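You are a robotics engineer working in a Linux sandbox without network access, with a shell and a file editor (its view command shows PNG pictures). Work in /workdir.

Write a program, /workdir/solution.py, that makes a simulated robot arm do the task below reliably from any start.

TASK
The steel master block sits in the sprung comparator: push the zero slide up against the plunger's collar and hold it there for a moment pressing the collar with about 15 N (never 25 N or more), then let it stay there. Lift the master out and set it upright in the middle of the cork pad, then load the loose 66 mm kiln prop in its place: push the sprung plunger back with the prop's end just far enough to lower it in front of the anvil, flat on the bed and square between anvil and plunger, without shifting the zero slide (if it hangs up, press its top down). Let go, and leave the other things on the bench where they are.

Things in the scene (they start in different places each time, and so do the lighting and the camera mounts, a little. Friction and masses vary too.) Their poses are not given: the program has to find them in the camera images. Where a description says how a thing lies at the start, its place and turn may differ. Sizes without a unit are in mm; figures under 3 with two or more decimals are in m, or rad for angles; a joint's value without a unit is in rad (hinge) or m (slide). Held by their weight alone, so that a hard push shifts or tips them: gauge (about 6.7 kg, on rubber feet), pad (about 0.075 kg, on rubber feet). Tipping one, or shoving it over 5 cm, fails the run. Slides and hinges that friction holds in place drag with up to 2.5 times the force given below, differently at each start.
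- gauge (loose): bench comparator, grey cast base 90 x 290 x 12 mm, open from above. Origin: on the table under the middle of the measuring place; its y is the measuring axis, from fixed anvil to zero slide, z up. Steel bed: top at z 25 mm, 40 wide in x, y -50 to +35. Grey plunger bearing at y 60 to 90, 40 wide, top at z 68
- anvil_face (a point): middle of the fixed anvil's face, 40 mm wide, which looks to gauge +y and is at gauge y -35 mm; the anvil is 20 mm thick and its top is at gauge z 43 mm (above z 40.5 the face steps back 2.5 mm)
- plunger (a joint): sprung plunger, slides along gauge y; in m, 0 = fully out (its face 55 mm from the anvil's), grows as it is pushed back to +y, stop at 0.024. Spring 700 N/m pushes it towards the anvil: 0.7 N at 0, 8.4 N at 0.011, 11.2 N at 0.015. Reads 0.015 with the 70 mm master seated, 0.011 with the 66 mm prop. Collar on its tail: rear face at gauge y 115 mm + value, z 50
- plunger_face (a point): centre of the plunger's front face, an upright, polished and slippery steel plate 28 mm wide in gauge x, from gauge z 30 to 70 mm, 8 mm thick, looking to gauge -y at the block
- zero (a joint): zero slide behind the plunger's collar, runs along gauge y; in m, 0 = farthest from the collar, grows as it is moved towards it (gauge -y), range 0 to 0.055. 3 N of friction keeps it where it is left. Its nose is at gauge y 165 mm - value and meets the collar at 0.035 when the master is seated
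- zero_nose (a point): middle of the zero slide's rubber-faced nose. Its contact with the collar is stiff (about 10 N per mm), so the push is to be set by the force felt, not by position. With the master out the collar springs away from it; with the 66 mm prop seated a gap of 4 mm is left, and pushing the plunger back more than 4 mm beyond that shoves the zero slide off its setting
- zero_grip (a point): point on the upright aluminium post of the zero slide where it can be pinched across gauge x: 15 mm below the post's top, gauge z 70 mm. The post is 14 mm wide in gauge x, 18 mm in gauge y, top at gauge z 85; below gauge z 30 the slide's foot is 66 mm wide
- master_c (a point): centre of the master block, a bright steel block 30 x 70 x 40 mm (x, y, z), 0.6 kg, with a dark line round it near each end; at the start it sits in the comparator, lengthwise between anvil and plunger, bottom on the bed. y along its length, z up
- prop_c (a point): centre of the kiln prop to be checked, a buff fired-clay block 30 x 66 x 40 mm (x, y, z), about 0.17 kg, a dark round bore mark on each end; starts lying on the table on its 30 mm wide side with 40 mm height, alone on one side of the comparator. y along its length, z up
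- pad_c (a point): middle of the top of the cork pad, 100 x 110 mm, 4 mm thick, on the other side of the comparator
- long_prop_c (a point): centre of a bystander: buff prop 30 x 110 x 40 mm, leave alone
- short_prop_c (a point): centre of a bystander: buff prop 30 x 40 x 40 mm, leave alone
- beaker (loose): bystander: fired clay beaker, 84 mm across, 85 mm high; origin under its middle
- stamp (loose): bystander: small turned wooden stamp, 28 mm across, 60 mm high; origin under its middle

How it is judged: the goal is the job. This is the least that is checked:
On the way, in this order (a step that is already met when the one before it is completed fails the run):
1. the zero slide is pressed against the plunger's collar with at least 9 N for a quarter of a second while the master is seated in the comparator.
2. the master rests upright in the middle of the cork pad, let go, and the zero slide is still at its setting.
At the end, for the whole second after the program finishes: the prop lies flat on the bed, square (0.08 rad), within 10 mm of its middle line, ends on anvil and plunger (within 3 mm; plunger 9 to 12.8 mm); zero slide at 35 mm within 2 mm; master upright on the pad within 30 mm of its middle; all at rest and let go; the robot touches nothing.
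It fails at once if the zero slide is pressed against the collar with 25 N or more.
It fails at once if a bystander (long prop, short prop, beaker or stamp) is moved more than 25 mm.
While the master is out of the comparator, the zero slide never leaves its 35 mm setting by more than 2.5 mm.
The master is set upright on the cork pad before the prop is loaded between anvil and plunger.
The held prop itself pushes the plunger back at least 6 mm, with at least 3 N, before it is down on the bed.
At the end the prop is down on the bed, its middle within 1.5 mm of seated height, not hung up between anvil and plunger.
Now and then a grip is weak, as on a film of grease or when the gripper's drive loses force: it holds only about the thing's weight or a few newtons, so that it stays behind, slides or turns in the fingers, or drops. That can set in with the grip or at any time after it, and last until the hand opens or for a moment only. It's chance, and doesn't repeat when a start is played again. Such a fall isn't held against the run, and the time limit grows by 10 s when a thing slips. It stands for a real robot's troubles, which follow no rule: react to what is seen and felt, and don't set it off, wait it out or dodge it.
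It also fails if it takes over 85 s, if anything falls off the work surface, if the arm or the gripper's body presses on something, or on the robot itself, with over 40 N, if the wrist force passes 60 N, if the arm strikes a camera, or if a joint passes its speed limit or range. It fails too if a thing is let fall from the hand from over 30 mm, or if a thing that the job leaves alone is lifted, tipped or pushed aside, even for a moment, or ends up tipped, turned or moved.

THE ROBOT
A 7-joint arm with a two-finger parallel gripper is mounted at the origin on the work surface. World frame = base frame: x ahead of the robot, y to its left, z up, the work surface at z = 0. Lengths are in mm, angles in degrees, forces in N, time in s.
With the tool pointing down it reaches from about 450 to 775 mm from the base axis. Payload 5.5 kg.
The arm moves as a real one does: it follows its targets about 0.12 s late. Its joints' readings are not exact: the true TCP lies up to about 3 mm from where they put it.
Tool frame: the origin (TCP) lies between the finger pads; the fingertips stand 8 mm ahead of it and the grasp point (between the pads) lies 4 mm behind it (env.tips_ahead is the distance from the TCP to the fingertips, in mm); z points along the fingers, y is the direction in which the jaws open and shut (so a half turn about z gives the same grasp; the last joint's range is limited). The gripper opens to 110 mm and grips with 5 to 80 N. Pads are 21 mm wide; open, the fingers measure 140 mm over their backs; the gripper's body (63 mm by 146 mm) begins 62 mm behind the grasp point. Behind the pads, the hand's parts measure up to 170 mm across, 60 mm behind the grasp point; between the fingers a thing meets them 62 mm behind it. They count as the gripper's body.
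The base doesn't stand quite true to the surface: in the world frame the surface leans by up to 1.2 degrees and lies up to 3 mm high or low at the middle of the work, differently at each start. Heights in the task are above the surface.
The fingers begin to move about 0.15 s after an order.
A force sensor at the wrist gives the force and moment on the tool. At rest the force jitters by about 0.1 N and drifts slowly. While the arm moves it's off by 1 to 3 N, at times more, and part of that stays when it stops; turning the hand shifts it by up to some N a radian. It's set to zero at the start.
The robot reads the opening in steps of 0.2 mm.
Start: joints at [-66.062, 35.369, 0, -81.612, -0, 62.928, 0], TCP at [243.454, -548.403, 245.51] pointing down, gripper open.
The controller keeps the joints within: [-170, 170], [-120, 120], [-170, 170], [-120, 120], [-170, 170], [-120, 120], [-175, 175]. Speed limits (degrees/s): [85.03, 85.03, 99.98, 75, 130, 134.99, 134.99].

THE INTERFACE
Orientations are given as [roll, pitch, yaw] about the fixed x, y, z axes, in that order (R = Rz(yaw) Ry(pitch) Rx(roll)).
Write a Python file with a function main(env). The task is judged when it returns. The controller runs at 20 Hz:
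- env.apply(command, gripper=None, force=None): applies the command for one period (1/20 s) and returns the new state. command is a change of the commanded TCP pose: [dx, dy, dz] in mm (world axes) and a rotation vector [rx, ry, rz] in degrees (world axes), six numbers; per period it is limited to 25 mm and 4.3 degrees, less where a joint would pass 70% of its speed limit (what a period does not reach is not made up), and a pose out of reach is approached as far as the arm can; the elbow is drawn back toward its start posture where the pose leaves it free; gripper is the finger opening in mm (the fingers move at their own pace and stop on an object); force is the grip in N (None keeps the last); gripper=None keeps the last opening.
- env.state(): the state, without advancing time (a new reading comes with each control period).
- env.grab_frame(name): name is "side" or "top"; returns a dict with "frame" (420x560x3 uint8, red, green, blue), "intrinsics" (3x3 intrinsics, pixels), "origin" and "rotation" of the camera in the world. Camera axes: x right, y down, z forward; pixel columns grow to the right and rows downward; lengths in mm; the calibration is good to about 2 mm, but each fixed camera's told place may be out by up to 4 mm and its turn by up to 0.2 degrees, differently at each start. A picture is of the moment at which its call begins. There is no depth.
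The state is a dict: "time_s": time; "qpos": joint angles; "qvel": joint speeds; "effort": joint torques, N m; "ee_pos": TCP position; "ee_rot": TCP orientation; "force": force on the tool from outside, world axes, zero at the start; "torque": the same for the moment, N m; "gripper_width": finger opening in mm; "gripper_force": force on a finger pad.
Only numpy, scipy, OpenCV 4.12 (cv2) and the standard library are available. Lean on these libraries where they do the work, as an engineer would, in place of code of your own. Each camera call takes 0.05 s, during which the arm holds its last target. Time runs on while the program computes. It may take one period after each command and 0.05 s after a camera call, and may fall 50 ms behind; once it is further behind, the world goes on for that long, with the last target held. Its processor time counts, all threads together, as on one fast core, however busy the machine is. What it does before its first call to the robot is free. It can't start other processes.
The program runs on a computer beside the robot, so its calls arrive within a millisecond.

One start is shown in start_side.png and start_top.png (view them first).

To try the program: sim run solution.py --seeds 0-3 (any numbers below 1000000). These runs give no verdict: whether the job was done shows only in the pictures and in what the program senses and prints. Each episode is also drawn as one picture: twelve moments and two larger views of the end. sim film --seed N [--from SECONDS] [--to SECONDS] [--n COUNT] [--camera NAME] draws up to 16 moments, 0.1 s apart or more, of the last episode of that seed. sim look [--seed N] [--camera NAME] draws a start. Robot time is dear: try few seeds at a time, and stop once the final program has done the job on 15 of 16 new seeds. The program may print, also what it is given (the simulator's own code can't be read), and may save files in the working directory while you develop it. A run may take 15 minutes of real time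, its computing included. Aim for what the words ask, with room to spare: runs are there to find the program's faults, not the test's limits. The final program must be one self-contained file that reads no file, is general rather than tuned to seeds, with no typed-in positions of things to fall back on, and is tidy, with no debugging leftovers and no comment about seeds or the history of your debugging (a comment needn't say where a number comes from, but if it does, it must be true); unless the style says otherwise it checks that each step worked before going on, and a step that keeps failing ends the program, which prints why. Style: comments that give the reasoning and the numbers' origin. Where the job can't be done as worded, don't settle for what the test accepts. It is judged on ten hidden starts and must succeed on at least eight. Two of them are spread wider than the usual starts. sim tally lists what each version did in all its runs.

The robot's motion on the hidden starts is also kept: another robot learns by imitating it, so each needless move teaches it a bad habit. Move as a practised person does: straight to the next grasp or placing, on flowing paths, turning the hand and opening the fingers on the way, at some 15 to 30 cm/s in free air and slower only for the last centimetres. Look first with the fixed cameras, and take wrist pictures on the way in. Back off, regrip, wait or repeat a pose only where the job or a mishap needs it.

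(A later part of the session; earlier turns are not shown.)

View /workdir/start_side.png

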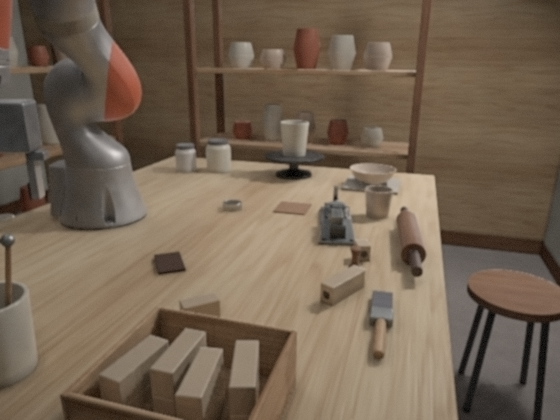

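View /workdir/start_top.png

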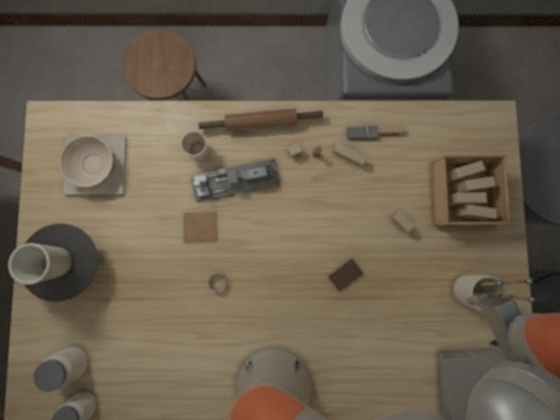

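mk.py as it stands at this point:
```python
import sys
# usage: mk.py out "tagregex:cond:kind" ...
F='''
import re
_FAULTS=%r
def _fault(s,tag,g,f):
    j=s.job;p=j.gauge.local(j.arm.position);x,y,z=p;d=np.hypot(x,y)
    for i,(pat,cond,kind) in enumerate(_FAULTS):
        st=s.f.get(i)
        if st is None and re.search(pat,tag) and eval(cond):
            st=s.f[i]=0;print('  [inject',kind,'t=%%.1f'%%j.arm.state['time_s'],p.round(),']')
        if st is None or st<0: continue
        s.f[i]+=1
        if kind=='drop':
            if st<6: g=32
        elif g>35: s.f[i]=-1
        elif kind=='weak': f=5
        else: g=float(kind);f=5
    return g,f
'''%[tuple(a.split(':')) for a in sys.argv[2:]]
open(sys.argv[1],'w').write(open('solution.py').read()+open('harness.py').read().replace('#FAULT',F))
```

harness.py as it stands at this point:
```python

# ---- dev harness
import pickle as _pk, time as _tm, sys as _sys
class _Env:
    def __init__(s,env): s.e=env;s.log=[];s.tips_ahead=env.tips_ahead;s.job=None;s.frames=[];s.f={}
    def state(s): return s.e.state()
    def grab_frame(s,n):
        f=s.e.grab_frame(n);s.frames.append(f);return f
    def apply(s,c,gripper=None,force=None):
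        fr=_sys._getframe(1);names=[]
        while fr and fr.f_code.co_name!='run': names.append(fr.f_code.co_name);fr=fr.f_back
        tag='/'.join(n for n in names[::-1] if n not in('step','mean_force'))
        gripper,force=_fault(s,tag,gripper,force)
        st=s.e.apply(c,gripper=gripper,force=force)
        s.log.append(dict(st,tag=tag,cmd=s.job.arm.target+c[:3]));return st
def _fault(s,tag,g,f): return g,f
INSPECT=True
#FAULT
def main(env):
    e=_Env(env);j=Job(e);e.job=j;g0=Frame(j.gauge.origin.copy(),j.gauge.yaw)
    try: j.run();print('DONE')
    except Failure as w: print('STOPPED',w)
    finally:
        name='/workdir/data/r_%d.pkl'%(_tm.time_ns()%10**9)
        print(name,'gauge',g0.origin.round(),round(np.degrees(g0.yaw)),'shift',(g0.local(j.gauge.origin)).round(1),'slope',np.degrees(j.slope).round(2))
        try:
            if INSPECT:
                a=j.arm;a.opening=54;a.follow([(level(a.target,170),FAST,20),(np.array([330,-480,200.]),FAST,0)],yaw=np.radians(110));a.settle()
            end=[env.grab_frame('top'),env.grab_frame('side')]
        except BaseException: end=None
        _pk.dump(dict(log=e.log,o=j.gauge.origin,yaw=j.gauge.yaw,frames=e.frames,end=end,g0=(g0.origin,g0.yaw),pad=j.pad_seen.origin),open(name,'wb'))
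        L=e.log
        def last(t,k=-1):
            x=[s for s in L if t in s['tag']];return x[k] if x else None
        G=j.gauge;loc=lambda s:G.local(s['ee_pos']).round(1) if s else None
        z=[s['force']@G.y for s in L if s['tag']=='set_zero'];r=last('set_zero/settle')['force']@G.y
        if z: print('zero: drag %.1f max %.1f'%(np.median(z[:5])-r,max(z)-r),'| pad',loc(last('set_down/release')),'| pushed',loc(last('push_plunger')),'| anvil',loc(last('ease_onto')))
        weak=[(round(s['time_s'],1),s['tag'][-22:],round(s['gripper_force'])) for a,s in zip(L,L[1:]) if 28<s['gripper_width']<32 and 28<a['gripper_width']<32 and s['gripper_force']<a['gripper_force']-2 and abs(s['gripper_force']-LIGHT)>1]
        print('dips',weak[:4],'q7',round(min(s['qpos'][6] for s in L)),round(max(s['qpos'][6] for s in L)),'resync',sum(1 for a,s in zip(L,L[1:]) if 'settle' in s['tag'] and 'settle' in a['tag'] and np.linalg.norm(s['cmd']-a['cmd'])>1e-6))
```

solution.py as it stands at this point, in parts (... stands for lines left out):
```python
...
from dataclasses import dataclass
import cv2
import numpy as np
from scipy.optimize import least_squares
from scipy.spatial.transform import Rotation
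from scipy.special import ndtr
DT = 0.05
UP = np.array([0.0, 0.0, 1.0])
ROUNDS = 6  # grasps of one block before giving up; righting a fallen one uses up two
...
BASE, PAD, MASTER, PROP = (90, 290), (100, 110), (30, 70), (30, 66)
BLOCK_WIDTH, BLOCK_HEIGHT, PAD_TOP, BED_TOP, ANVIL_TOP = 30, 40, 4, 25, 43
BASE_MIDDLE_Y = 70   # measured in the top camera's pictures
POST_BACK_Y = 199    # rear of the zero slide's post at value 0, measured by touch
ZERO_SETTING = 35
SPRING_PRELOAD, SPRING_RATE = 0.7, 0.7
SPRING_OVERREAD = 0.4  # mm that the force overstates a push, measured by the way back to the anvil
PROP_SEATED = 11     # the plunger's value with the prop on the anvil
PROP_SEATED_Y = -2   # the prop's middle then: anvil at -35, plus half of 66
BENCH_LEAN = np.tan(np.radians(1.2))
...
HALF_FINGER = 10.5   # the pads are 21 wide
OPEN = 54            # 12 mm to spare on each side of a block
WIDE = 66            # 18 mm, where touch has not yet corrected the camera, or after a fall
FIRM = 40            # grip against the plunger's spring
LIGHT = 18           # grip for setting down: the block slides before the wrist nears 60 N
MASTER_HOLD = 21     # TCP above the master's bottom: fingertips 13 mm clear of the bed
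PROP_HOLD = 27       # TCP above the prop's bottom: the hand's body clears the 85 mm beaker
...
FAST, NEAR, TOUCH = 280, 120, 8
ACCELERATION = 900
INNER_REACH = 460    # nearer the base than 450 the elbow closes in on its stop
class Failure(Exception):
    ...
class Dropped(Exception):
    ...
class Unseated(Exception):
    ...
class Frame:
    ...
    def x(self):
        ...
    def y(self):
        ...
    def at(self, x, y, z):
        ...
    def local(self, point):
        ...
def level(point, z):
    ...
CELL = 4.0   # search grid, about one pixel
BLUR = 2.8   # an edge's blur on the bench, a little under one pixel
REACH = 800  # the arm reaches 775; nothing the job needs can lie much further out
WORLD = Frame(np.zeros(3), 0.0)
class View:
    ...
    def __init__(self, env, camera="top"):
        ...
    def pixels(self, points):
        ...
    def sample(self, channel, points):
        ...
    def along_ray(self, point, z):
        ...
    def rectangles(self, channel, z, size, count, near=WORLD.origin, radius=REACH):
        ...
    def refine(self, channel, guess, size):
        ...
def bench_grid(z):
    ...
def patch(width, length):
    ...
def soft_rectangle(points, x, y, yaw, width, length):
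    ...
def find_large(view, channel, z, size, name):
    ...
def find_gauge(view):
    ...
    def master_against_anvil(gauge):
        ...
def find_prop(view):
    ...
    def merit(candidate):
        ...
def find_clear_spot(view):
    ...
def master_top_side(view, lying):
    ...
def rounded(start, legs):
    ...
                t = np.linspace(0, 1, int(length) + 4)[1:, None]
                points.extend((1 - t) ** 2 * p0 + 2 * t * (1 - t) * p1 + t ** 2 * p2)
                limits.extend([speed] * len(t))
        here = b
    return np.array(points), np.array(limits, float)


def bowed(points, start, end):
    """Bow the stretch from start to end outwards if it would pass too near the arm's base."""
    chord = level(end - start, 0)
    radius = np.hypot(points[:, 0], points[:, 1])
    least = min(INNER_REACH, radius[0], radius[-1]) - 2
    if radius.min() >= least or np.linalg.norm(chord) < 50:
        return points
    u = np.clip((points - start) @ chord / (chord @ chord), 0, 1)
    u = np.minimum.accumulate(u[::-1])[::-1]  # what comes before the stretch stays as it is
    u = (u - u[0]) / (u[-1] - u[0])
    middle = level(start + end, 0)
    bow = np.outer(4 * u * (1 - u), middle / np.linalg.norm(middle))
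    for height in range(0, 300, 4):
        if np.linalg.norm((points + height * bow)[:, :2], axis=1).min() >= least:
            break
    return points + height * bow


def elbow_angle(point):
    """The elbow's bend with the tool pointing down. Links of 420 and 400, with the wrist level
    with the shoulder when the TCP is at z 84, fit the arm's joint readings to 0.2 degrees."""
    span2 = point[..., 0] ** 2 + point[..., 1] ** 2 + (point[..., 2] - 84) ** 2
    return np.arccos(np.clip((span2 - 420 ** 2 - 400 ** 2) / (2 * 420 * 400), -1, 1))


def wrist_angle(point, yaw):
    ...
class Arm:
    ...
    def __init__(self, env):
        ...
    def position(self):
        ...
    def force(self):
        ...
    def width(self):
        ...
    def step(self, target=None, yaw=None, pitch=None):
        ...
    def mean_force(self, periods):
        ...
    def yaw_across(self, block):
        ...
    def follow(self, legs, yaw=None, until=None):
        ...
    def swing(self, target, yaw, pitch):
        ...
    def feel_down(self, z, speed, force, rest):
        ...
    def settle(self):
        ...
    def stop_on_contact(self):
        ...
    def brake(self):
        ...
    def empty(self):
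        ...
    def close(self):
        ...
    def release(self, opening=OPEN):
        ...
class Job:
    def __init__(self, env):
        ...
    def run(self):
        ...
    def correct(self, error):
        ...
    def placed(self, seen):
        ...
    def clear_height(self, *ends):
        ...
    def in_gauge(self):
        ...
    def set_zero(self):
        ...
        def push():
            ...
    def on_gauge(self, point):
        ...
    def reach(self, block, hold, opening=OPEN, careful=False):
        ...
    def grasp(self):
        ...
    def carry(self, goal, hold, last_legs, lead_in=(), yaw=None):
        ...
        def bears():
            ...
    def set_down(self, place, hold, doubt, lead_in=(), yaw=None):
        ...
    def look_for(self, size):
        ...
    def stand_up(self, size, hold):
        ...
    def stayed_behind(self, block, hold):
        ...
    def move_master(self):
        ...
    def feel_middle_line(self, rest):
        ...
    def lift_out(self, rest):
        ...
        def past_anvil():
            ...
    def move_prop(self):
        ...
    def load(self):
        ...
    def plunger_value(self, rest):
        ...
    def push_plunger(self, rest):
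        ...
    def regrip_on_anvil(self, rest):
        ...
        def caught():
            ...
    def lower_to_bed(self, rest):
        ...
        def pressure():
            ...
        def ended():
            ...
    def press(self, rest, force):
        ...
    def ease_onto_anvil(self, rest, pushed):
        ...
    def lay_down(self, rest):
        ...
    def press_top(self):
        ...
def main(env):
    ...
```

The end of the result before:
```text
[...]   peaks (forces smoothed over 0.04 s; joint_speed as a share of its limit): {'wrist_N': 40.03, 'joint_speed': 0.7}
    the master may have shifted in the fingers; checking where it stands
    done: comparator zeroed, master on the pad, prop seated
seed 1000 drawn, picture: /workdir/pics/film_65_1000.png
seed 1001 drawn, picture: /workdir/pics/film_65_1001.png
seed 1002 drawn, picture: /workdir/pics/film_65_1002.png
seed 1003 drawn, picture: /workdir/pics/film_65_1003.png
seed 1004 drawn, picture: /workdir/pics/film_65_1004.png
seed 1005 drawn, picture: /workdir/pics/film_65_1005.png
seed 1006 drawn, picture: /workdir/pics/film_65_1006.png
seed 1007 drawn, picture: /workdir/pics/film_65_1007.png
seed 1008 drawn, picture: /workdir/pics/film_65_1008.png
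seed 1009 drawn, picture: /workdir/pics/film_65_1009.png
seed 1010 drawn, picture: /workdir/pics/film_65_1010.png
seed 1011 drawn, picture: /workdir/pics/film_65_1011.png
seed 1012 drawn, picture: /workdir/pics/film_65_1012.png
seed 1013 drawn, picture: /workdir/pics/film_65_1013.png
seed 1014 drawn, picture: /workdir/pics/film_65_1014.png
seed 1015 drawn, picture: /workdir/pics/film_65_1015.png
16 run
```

```bash
cd /workdir; python3 - <<'E'
import cv2,numpy as np
for k in range(2):
    T=[]
    for s in range(1000+8*k,1008+8*k):
        im=cv2.imread(f'pics/film_65_{s}.png');a=im[675+110:675+320,130:500];b=im[675+160:675+370,720:1080]
        t=cv2.resize(np.hstack([a,b]),None,fx=1.35,fy=1.35,interpolation=cv2.INTER_CUBIC);cv2.putText(t,str(s),(5,20),0,.7,(0,255,255),2);T.append(t)
    cv2.imwrite(f'pics/end{k}.png',cv2.convertScaleAbs(np.vstack([np.hstack(T[i*2:i*2+2]) for i in range(4)]),alpha=1.2))
E
sim film --seed 1015 --from 10 --to 32 --n 16
```

View /workdir/pics/end0.png

View /workdir/pics/end1.png

View /workdir/pics/film_65_1015.png

```text
picture: /workdir/pics/part_2_1015.png
```

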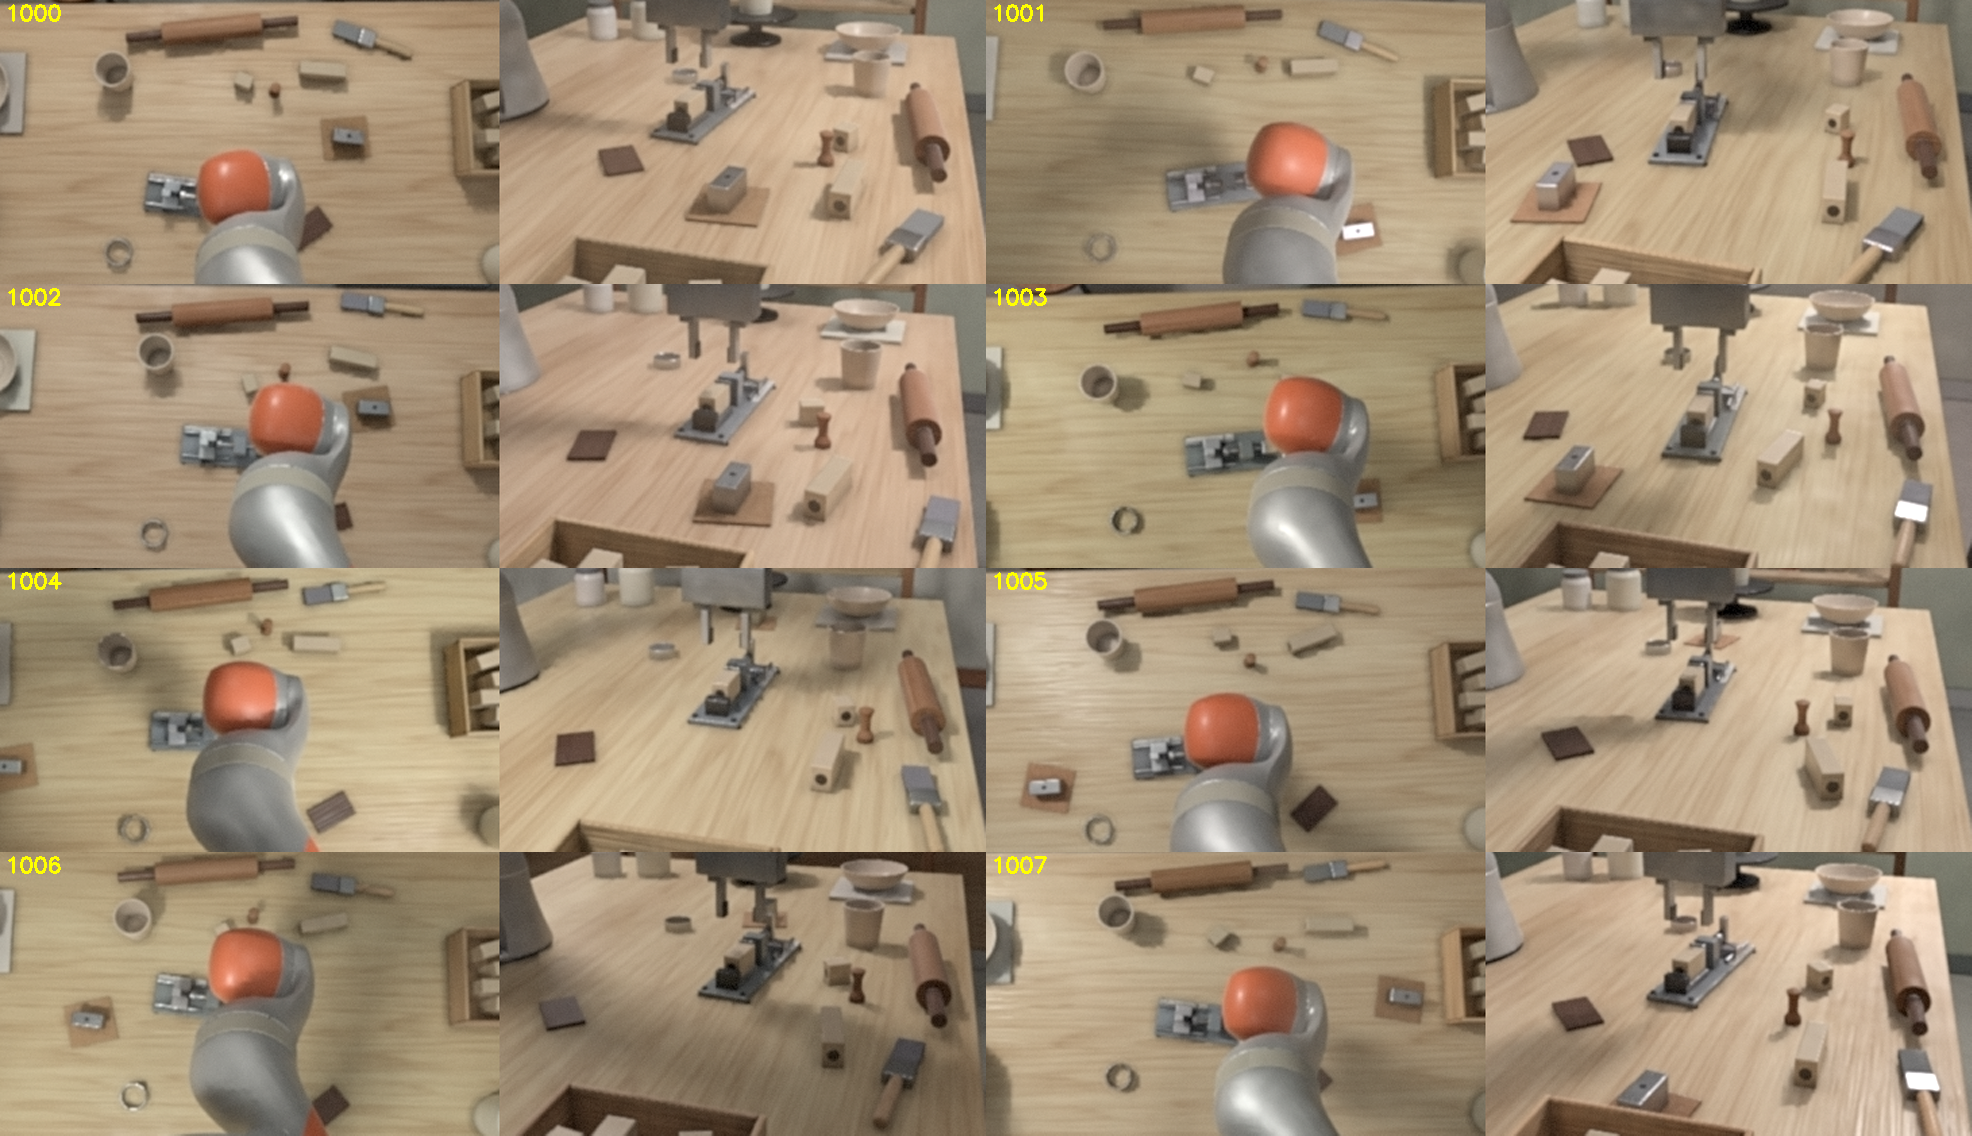

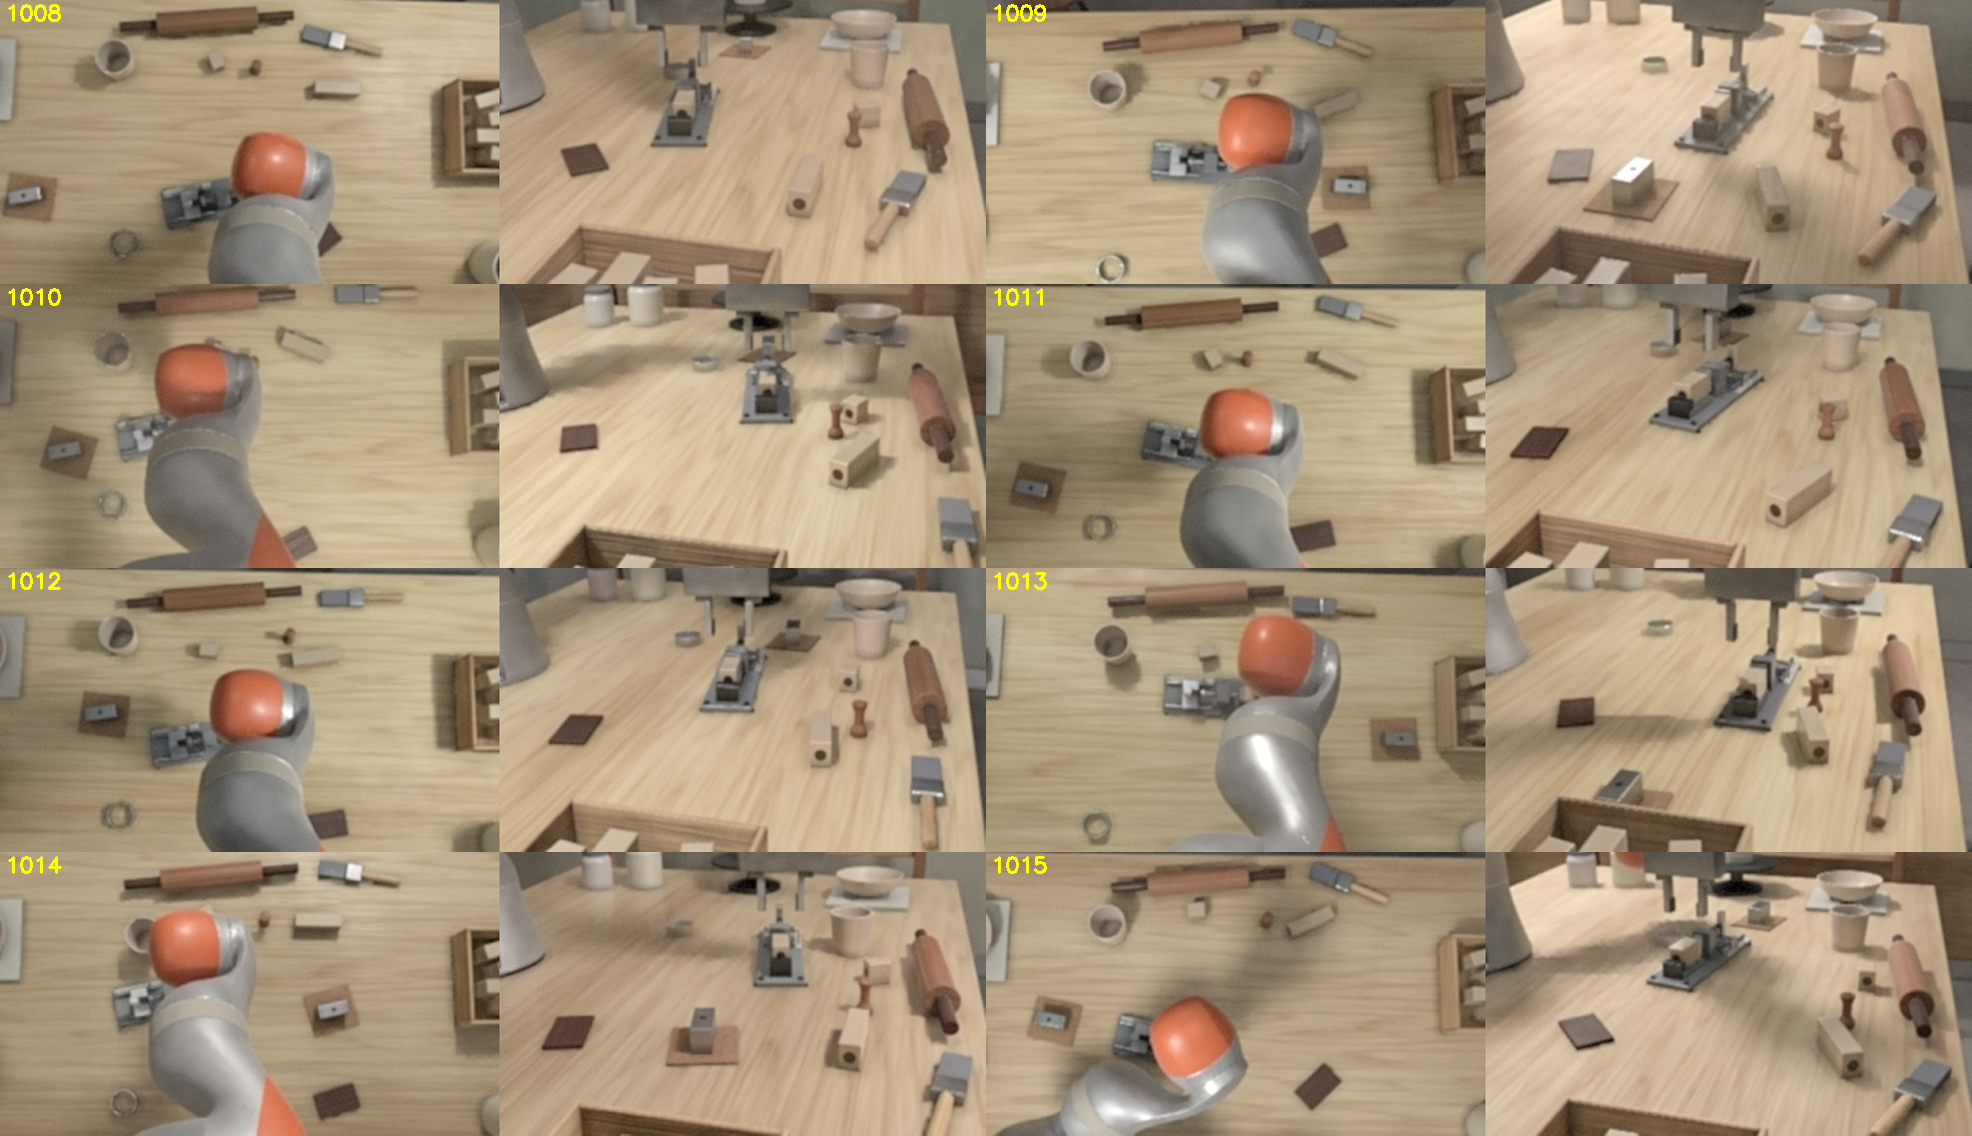

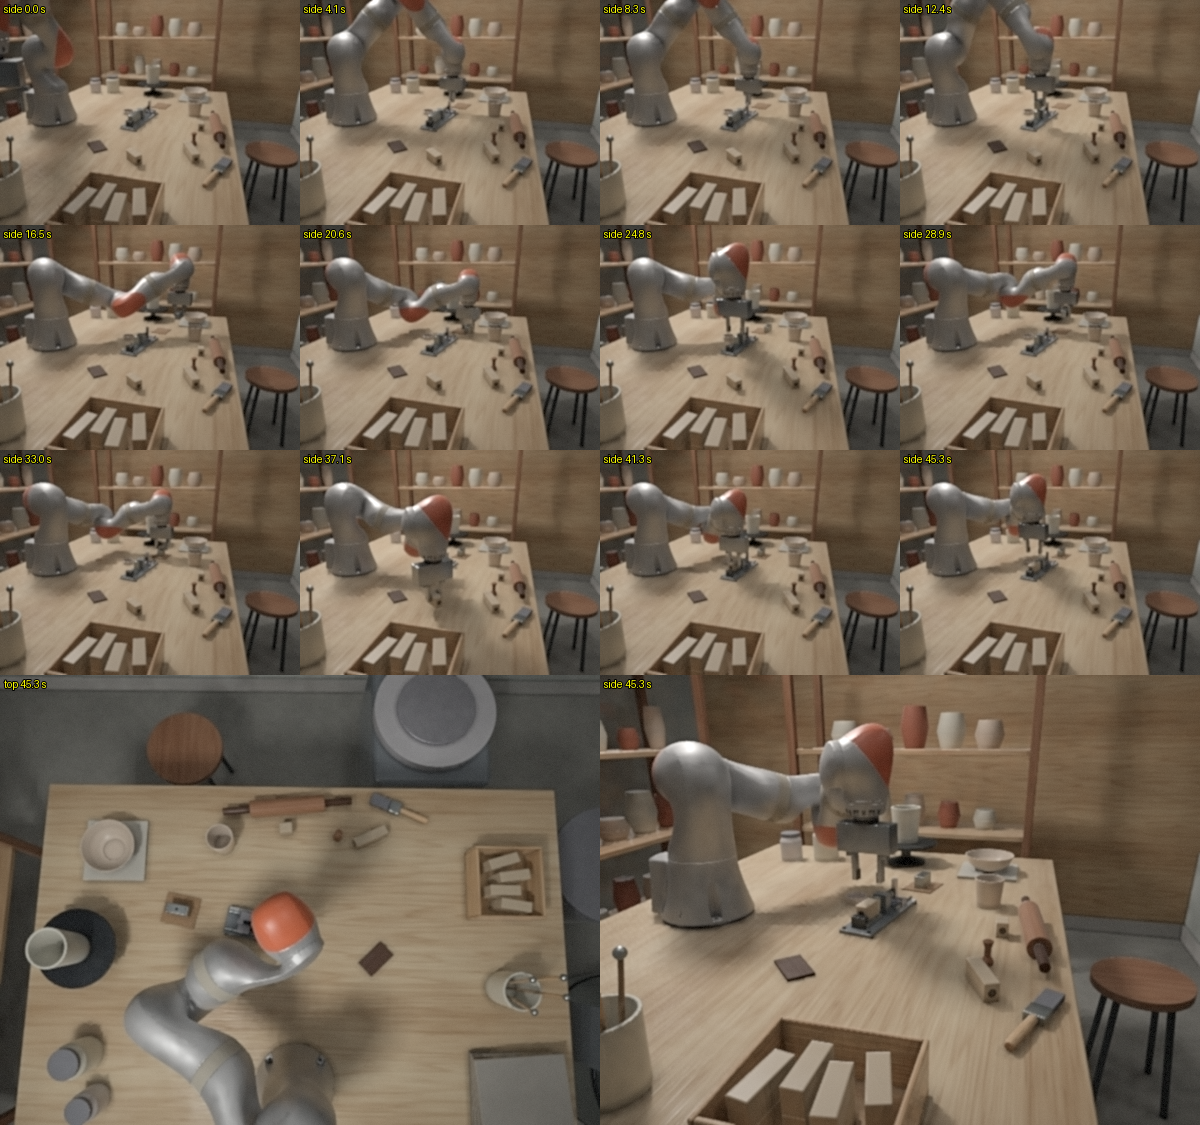

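```bash
cd /workdir; python3 mk.py dev.py; sed -i 's/^INSPECT=True/INSPECT=False/' dev.py; sim run dev.py --seeds 1015 | tee out.txt; python3 - <<'E'
import pickle,re,numpy as np
np.set_printoptions(precision=0,suppress=True,linewidth=200)
d=pickle.load(open(re.search(r'/workdir/data/r_\d+.pkl',open('out.txt').read())[0],'rb'))
for s in d['log'][:420:5]: print('%.1f'%s['time_s'],s['tag'][-24:],s['qpos'],s['cmd'],s['ee_pos'],round(np.hypot(*s['cmd'][:2])),s['ee_rot'])
E
```

```text
seed 1015: ran (46.07 s, 0.42 s of it while the program computed)
  peaks (forces smoothed over 0.04 s; joint_speed as a share of its limit): {'wrist_N': 42.02, 'joint_speed': 0.7}
  printed:
    the master may have shifted in the fingers; checking where it stands
    DONE
    /workdir/data/r_507530492.pkl gauge [457.  22.   0.] 349 shift [ 3.1 -2.3  0. ] slope [0. 0. 0.]
    zero: drag 6.5 max 22.0 | pad [  0.7 366.3  20.3] | pushed [ 0.1  1.8 79.9] | anvil [ 0.  -0.1 53.6]
    dips [] q7 -23 130 resync 10
seed 1015 drawn, picture: /workdir/pics/film_66_1015.png
1 run
0.6 set_zero/follow [-66.  35.   0. -82.  -0.  63.   0.] [ 244. -547.  245.] [ 244. -548.  246.] 599 [-180.    0.  114.]
0.9 set_zero/follow [-65.  34.   0. -84.  -0.  62.   2.] [ 266. -515.  240.] [ 254. -533.  243.] 579 [-180.    0.  113.]
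1.1 set_zero/follow [-59.  31.   0. -90.  -0.  58.   9.] [ 302. -456.  230.] [ 287. -481.  234.] 547 [-180.    0.  112.]
1.4 set_zero/follow [-53.  29.   1. -96.  -0.  55.  18.] [ 335. -395.  220.] [ 321. -421.  224.] 518 [180.   0. 109.]
1.6 set_zero/follow [ -46.   27.    1. -101.   -1.   52.   28.] [ 365. -333.  210.] [ 353. -360.  214.] 494 [180.   0. 106.]
1.9 set_zero/follow [ -39.   25.    1. -105.   -1.   49.   40.] [ 393. -269.  200.] [ 382. -297.  204.] 476 [180.   0. 103.]
2.1 set_zero/follow [ -31.   25.    2. -108.   -1.   47.   51.] [ 417. -204.  190.] [ 407. -232.  194.] 464 [180.   0. 100.]
2.4 set_zero/follow [ -23.   25.    2. -110.   -1.   45.   64.] [ 438. -138.  180.] [ 430. -167.  184.] 459 [180.   0.  96.]
2.6 set_zero/follow [ -14.   26.    2. -110.   -1.   44.   76.] [456. -71. 170.] [ 449. -100.  174.] 461 [180.   0.  93.]
2.9 set_zero/follow [  -6.   27.    2. -110.   -2.   43.   88.] [470.  -4. 160.] [465. -33. 164.] 470 [180.   0.  89.]
3.1 set_zero/follow [   3.   30.    2. -108.   -1.   43.   99.] [482.  65. 150.] [478.  35. 154.] 486 [180.   0.  86.]
3.4 set_zero/follow [  11.   33.    1. -105.   -1.   43.  110.] [491. 133. 140.] [488. 104. 144.] 508 [180.   0.  83.]
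3.6 set_zero/follow [  19.   36.    1. -100.   -1.   44.  119.] [496. 202. 130.] [494. 173. 135.] 536 [180.   0.  81.]
3.9 set_zero/follow [ 24.  40.   1. -96.  -1.  44. 126.] [498. 240. 102.] [498. 229. 117.] 553 [180.   0.  80.]
4.1 set_zero/follow [ 26.  44.   1. -95.  -1.  41. 127.] [498. 242.  76.] [498. 242.  82.] 554 [-180.    0.   79.]
4.4 set_zero/settle [ 26.  45.   1. -95.  -1.  40. 127.] [498. 242.  76.] [498. 242.  76.] 554 [-180.    0.   79.]
4.6 set_zero/follow [ 25.  45.   0. -95.  -1.  40. 127.] [497. 235.  76.] [498. 239.  76.] 550 [-180.    0.   79.]
4.9 set_zero/follow [ 25.  44.   0. -96.  -1.  39. 126.] [495. 226.  76.] [496. 230.  76.] 544 [180.   0.  79.]
5.1 set_zero/follow [ 24.  44.   0. -97.  -1.  39. 125.] [493. 216.  76.] [494. 220.  76.] 538 [-180.    0.   79.]
5.4 set_zero/follow [ 23.  43.   0. -98.  -1.  38. 124.] [491. 206.  76.] [492. 211.  76.] 533 [180.   0.  79.]
5.6 set_zero [ 22.  43.   0. -99.  -1.  38. 124.] [491. 204.  76.] [491. 205.  76.] 531 [180.   0.  79.]
5.9 set_zero [ 22.  43.   0. -99.  -1.  38. 124.] [491. 202.  76.] [491. 203.  76.] 531 [180.   0.  79.]
6.1 set_zero [ 22.  43.   0. -99.  -1.  38. 123.] [490. 200.  76.] [491. 201.  76.] 530 [180.   0.  79.]
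6.4 set_zero [  22.   43.    0. -100.   -0.   38.  123.] [490. 199.  76.] [490. 200.  76.] 529 [180.   0.  79.]
6.6 set_zero [  22.   43.    0. -100.   -0.   38.  123.] [490. 197.  76.] [490. 198.  76.] 528 [180.   0.  79.]
6.9 set_zero [  22.   43.    0. -100.   -0.   37.  123.] [489. 195.  76.] [490. 196.  76.] 527 [180.   0.  79.]
7.1 set_zero [  22.   43.    0. -100.   -0.   37.  123.] [489. 193.  76.] [489. 195.  76.] 526 [180.   0.  79.]
7.4 set_zero [  21.   42.    0. -100.   -0.   37.  122.] [489. 192.  76.] [489. 193.  76.] 525 [180.   0.  79.]
7.6 set_zero [  21.   42.    0. -100.   -0.   37.  122.] [488. 190.  76.] [489. 191.  76.] 524 [180.   0.  79.]
7.9 set_zero [  21.   42.    0. -101.   -0.   37.  122.] [488. 189.  76.] [489. 191.  76.] 524 [180.  -0.  79.]
8.1 set_zero [  21.   42.    0. -101.   -0.   37.  122.] [488. 189.  76.] [489. 191.  76.] 523 [180.  -0.  79.]
8.4 set_zero [  21.   42.    0. -101.   -0.   37.  122.] [488. 189.  76.] [489. 191.  76.] 523 [180.  -0.  79.]
8.6 set_zero/follow [  21.   42.    0. -100.   -0.   37.  122.] [489. 193.  76.] [489. 191.  76.] 526 [180.   0.  79.]
8.9 move_master/reach/follow [  22.   42.    0. -100.   -0.   38.  122.] [489. 193.  94.] [489. 193.  82.] 525 [-180.    0.   79.]
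9.1 move_master/reach/follow [  20.   38.    0. -101.   -0.   40.  121.] [483. 161. 110.] [487. 179. 107.] 509 [180.   0.  79.]
9.4 move_master/reach/follow [  14.   36.    0. -106.   -0.   38.  115.] [470.  94. 110.] [476. 123. 110.] 480 [180.   0.  79.]
9.6 move_master/reach/follow [   7.   34.    0. -110.   -0.   36.  108.] [459.  34. 107.] [464.  56. 110.] 460 [180.   0.  79.]
9.9 move_master/reach/follow [   3.   35.    0. -112.   -0.   33.  104.] [456.  20.  77.] [457.  22.  91.] 457 [180.   0.  79.]
10.1 move_master/reach/follow [   2.   39.    0. -112.   -0.   29.  103.] [456.  20.  48.] [457.  20.  59.] 457 [-180.    0.   79.]
10.4 move_master/settle [   2.   41.    0. -112.   -0.   27.  103.] [456.  20.  46.] [456.  20.  46.] 457 [-180.    0.   79.]
10.6 _master/feel_middle_line [   2.   41.    0. -112.   -0.   27.  103.] [456.  20.  46.] [456.  20.  46.] 457 [180.   0.  79.]
10.9 _master/feel_middle_line [   2.   41.    0. -112.   -0.   27.  103.] [456.  20.  46.] [456.  20.  46.] 457 [180.   0.  79.]
11.1 _master/feel_middle_line [   2.   41.    0. -112.   -0.   27.  103.] [456.  20.  46.] [456.  20.  46.] 457 [180.   0.  79.]
11.4 move_master/grasp/close [   2.   41.    0. -112.   -0.   27.  103.] [456.  20.  46.] [457.  19.  46.] 457 [180.   0.  79.]
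11.6 e_master/lift_out/follow [   2.   40.    0. -112.   -0.   28.  103.] [456.  20.  57.] [456.  20.  50.] 457 [-180.    0.   79.]
11.9 er/set_down/carry/follow [   2.   38.   -0. -112.   -0.   30.  103.] [456.  17.  74.] [456.  19.  67.] 456 [-180.    0.   79.]
12.1 er/set_down/carry/follow [   1.   36.    0. -113.   -0.   31.  102.] [453.   4.  91.] [454.   8.  83.] 453 [-180.    0.   79.]
12.4 er/set_down/carry/follow [   1.   33.    0. -112.   -0.   34.  102.] [466.  12. 114.] [456.   5. 105.] 466 [-180.    0.   79.]
12.6 er/set_down/carry/follow [   4.   35.    0. -105.   -0.   40.  105.] [520.  49. 123.] [496.  32. 121.] 522 [-180.    0.   79.]
12.9 er/set_down/carry/follow [  7.  40.   0. -94.  -0.  45. 108.] [573.  89. 123.] [551.  72. 123.] 580 [-180.    0.   79.]
13.1 er/set_down/carry/follow [ 10.  46.   0. -83.  -0.  51. 111.] [620. 126. 123.] [601. 111. 123.] 633 [-180.    0.   79.]
13.4 er/set_down/carry/follow [ 13.  52.   0. -72.  -0.  56. 114.] [661. 161. 123.] [644. 146. 123.] 680 [-180.    0.   79.]
13.6 er/set_down/carry/follow [ 15.  57.   0. -61.  -0.  62. 116.] [695. 193. 123.] [681. 179. 123.] 721 [-180.    0.   79.]
13.9 er/set_down/carry/follow [ 16.  63.   0. -50.  -0.  67. 117.] [721. 222. 123.] [711. 209. 123.] 755 [-180.    0.   79.]
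14.1 er/set_down/carry/follow [ 18.  68.   0. -39.  -0.  73. 119.] [742. 247. 123.] [734. 237. 123.] 782 [-180.    0.   79.]
14.4 er/set_down/carry/follow [ 19.  73.   0. -28.  -0.  78. 120.] [755. 269. 123.] [750. 260. 123.] 802 [-180.    0.   79.]
14.6 er/set_down/carry/follow [ 20.  79.   0. -17.  -0.  84. 121.] [763. 285. 123.] [760. 279. 123.] 814 [-180.    0.   79.]
14.9 er/set_down/carry/follow [ 21.  84.   0.  -6.  -0.  90. 121.] [765. 293. 123.] [764. 290. 123.] 819 [-180.    0.   79.]
15.1 er/set_down/carry/follow [ 22.  87.   0.  -0.  -0.  92. 122.] [766. 324. 123.] [762. 304. 122.] 831 [180.  -0.  79.]
15.4 er/set_down/carry/follow [ 24.  90.   0.   5.  -0.  95. 125.] [740. 354. 123.] [749. 334. 122.] 821 [180.  -0.  79.]
15.6 er/set_down/carry/follow [ 25.  94.   0.  14.  -0.  99. 125.] [733. 358. 123.] [740. 340. 122.] 816 [180.  -0.  79.]
15.9 er/set_down/carry/follow [ 25.  98.   0.  21.  -0. 103. 126.] [718. 365. 123.] [729. 345. 122.] 805 [180.  -0.  79.]
16.1 er/set_down/carry/follow [ 26. 102.   0.  31.  -0. 108. 127.] [694. 371. 123.] [709. 352. 122.] 787 [180.  -0.  79.]
16.4 er/set_down/carry/follow [ 28. 107.   0.  41.  -0. 113. 128.] [662. 377. 123.] [680. 358. 122.] 761 [180.  -0.  79.]
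16.6 er/set_down/carry/follow [ 30. 112.   1.  51.  -1. 119. 129.] [622. 380. 123.] [645. 363. 122.] 729 [180.  -0.  79.]
16.9 er/set_down/carry/follow [ 38. 113.  16.  56. -18. 120. 122.] [575. 380. 117.] [630. 368. 128.] 690 [179.  -1.  80.]
17.1 er/set_down/carry/follow [ 48. 115.  32.  65. -34. 120. 114.] [531. 379.  93.] [593. 369. 116.] 653 [179.  -1.  80.]
17.4 er/set_down/carry/follow [ 53. 118.  38.  70. -38. 117. 112.] [528. 379.  55.] [574. 367.  79.] 650 [179.  -1.  80.]
17.6 er/set_down/carry/follow [ 55. 119.  42.  70. -40. 114. 111.] [528. 379.  37.] [573. 367.  55.] 650 [179.  -1.  80.]
17.9 er/set_down/carry/follow [ 56. 119.  45.  70. -42. 113. 110.] [528. 379.  32.] [573. 367.  43.] 650 [179.  -1.  80.]
18.1 er/set_down/carry/follow [ 56. 119.  45.  69. -42. 112. 110.] [528. 379.  30.] [573. 367.  41.] 650 [179.  -1.  80.]
18.4 er/set_down/carry/follow [ 56. 119.  46.  69. -42. 112. 110.] [528. 379.  28.] [573. 367.  39.] 650 [179.  -1.  80.]
18.6 er/set_down/carry/follow [ 56. 119.  46.  69. -43. 112. 110.] [528. 379.  26.] [573. 367.  37.] 650 [179.  -1.  80.]
18.9 er/set_down/carry/follow [ 56. 119.  46.  69. -43. 111. 110.] [528. 379.  24.] [573. 367.  35.] 650 [179.  -1.  80.]
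19.1 er/set_down/carry/follow [ 57. 119.  47.  69. -43. 111. 110.] [528. 379.  22.] [573. 367.  33.] 650 [179.  -1.  80.]
19.4 er/set_down/carry/follow [ 57. 119.  47.  69. -43. 111. 109.] [528. 379.  20.] [573. 367.  31.] 650 [179.  -1.  80.]
19.6 er/set_down/carry/follow [ 57. 119.  48.  69. -44. 110. 109.] [528. 379.  18.] [574. 367.  30.] 650 [179.  -1.  80.]
19.9 er/set_down/carry/follow [ 57. 119.  48.  69. -44. 110. 109.] [528. 379.  16.] [574. 367.  29.] 650 [178.  -1.  80.]
20.1 er/set_down/carry/follow [ 57. 119.  48.  69. -44. 110. 109.] [528. 379.  15.] [574. 367.  27.] 650 [178.  -1.  80.]
20.4 _master/set_down/release [ 57. 119.  49.  69. -44. 110. 109.] [528. 379.  14.] [574. 367.  26.] 650 [178.  -1.  80.]
20.6 e_master/look_for/follow [ 57. 119.  49.  69. -44. 110. 109.] [528. 379.  15.] [573. 367.  24.] 650 [179.  -1.  80.]
20.9 e_master/look_for/follow [ 57. 118.  48.  69. -45. 111. 109.] [528. 379.  42.] [573. 367.  40.] 650 [179.  -1.  80.]
21.1 e_master/look_for/follow [ 57. 116.  47.  70. -46. 113. 108.] [528. 379.  72.] [573. 367.  69.] 650 [179.  -1.  80.]
21.4 e_master/look_for/follow [ 57. 114.  46.  70. -48. 115. 107.] [528. 379. 102.] [573. 367.  99.] 650 [179.  -1.  80.]
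```

```bash
cd /workdir; python3 - <<'E'
s=open('solution.py').read()
a=s.index("def bowed");b=s.index("def elbow_angle")
s=s[:a]+'''def bowed(points, start, end):
    """Bow the stretch from start to end outwards if it would pass too near the arm's base."""
    chord = level(end - start, 0)
    if np.linalg.norm(chord) < 50:
        return points
    u = np.clip((points - start) @ chord / (chord @ chord), 0, 1)
    u = np.minimum.accumulate(u[::-1])[::-1]  # what comes before the stretch stays as it is
    u = (u - u[0]) / (u[-1] - u[0])
    bow = 4 * u * (1 - u)
    radius = np.hypot(points[:, 0], points[:, 1])
    lack = min(INNER_REACH, np.hypot(*start[:2]), np.hypot(*end[:2])) - radius
    # The ends cannot be moved, so only the middle of the stretch decides the bow's height.
    height = max(0.0, (lack[bow > 0.5] / bow[bow > 0.5]).max())
    outwards = level(start + end, 0)
    return points + np.outer(height * bow, outwards / np.linalg.norm(outwards))


'''+s[b:]
open('solution.py','w').write(s)
E
cat > t7.py <<'E'
import numpy as np, solution as S
from solution import *
class Env:
    tips_ahead=8
    def __init__(s): s.p=np.array([243.45,-548.4,245.5]);s.y=113.94;s.L=[];s.w=110
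    def state(s): return dict(ee_pos=s.p.copy(),ee_rot=[180,0,s.y],force=np.zeros(3),gripper_width=s.w)
    def apply(s,c,gripper=None,force=None):
        s.p=s.p+c[:3];s.y+=c[5];s.w=max(gripper,30);s.L.append([*s.p,np.radians(s.y)]);return s.state()
rng=np.random.default_rng(0);R=[];hs=[]
ob=S.bowed
def wb(p,a,b):
    q=ob(p,a,b);hs.append(np.abs(q-p).max());return q
S.bowed=wb
def rp(side,g):
    while 1:
        p=np.array([rng.uniform(300,700),side*rng.uniform(150,560),0])
        l=g.local(p)
        if 450<np.hypot(*p[:2])<775 and (l[1]<-170 or l[1]>270 or (abs(l[0])>130 and abs(l[1])>120)): return p
for n in range(300):
    g=Frame(np.array([rng.uniform(430,690),rng.uniform(-200,160),0]),np.radians(rng.uniform(-30,30)))
    if np.linalg.norm(g.at(0,225,0))>775 or np.linalg.norm(g.at(0,225,0))<440: continue
    side=rng.choice([-1,1]);pad=rp(side,g);prop=Frame(rp(-side,g),rng.uniform(0,np.pi))
    e=Env();j=Job.__new__(Job);j.env=e;j.gauge=g;a=j.arm=Arm(e);a.opening=0
    st=Frame(g.at(0,224,76),g.yaw);a.follow([(level(st.origin,125),FAST,40),(st.origin,NEAR,0)],yaw=a.yaw_across(st))
    a.follow([(g.at(0,177,76),40,0)]);j.reach(Frame(g.at(0,0,25),g.yaw),21);a.opening=0;a.follow([(a.target+28*UP,70,0)])
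    j.set_down(pad+4*UP,21,10,[(a.target-17*g.y+18*UP,90,8)],a.yaw_across(Frame(pad,a.yaw-np.pi/2)))
    j.reach(prop,27);a.opening=0;r=g.at(0,-24,80);j.carry(r,27,[(r,70,0)],yaw=a.yaw_across(g))
    L=np.array(e.L);P=L[:,:3];rad=np.hypot(P[:,0],P[:,1]);q7=np.degrees(wrist_angle(P,L[:,3]));rate=lambda x:abs(np.diff(x)).max()*20
    loc=g.local(P);near=(np.hypot(loc[:,0],loc[:,1]-155)<45)[200:]
    R.append([rad.min(),rad.max(),abs(q7).max(),rate(q7),rate(np.degrees(L[:,3])),rate(np.degrees(elbow_angle(P))),rate(np.degrees(np.arctan2(P[:,1],P[:,0]))),np.linalg.norm(np.diff(P,axis=0),axis=1).max()*20,len(L)/20])
R=np.array(R);np.set_printoptions(precision=0,suppress=True)
print(len(R),'rmin rmax q7 q7rate yawrate elbowrate j1rate v T');print(R.min(0));print(R.max(0));print('max bow',max(hs))
E
python3 t7.py
```

```text
274 rmin rmax q7 q7rate yawrate elbowrate j1rate v T
[428. 599.  74.  31.   3.  28.  30. 280.  16.]
[529. 775. 158.  75.  75.  44.  37. 280.  21.]
max bow 146.7140026738415
```

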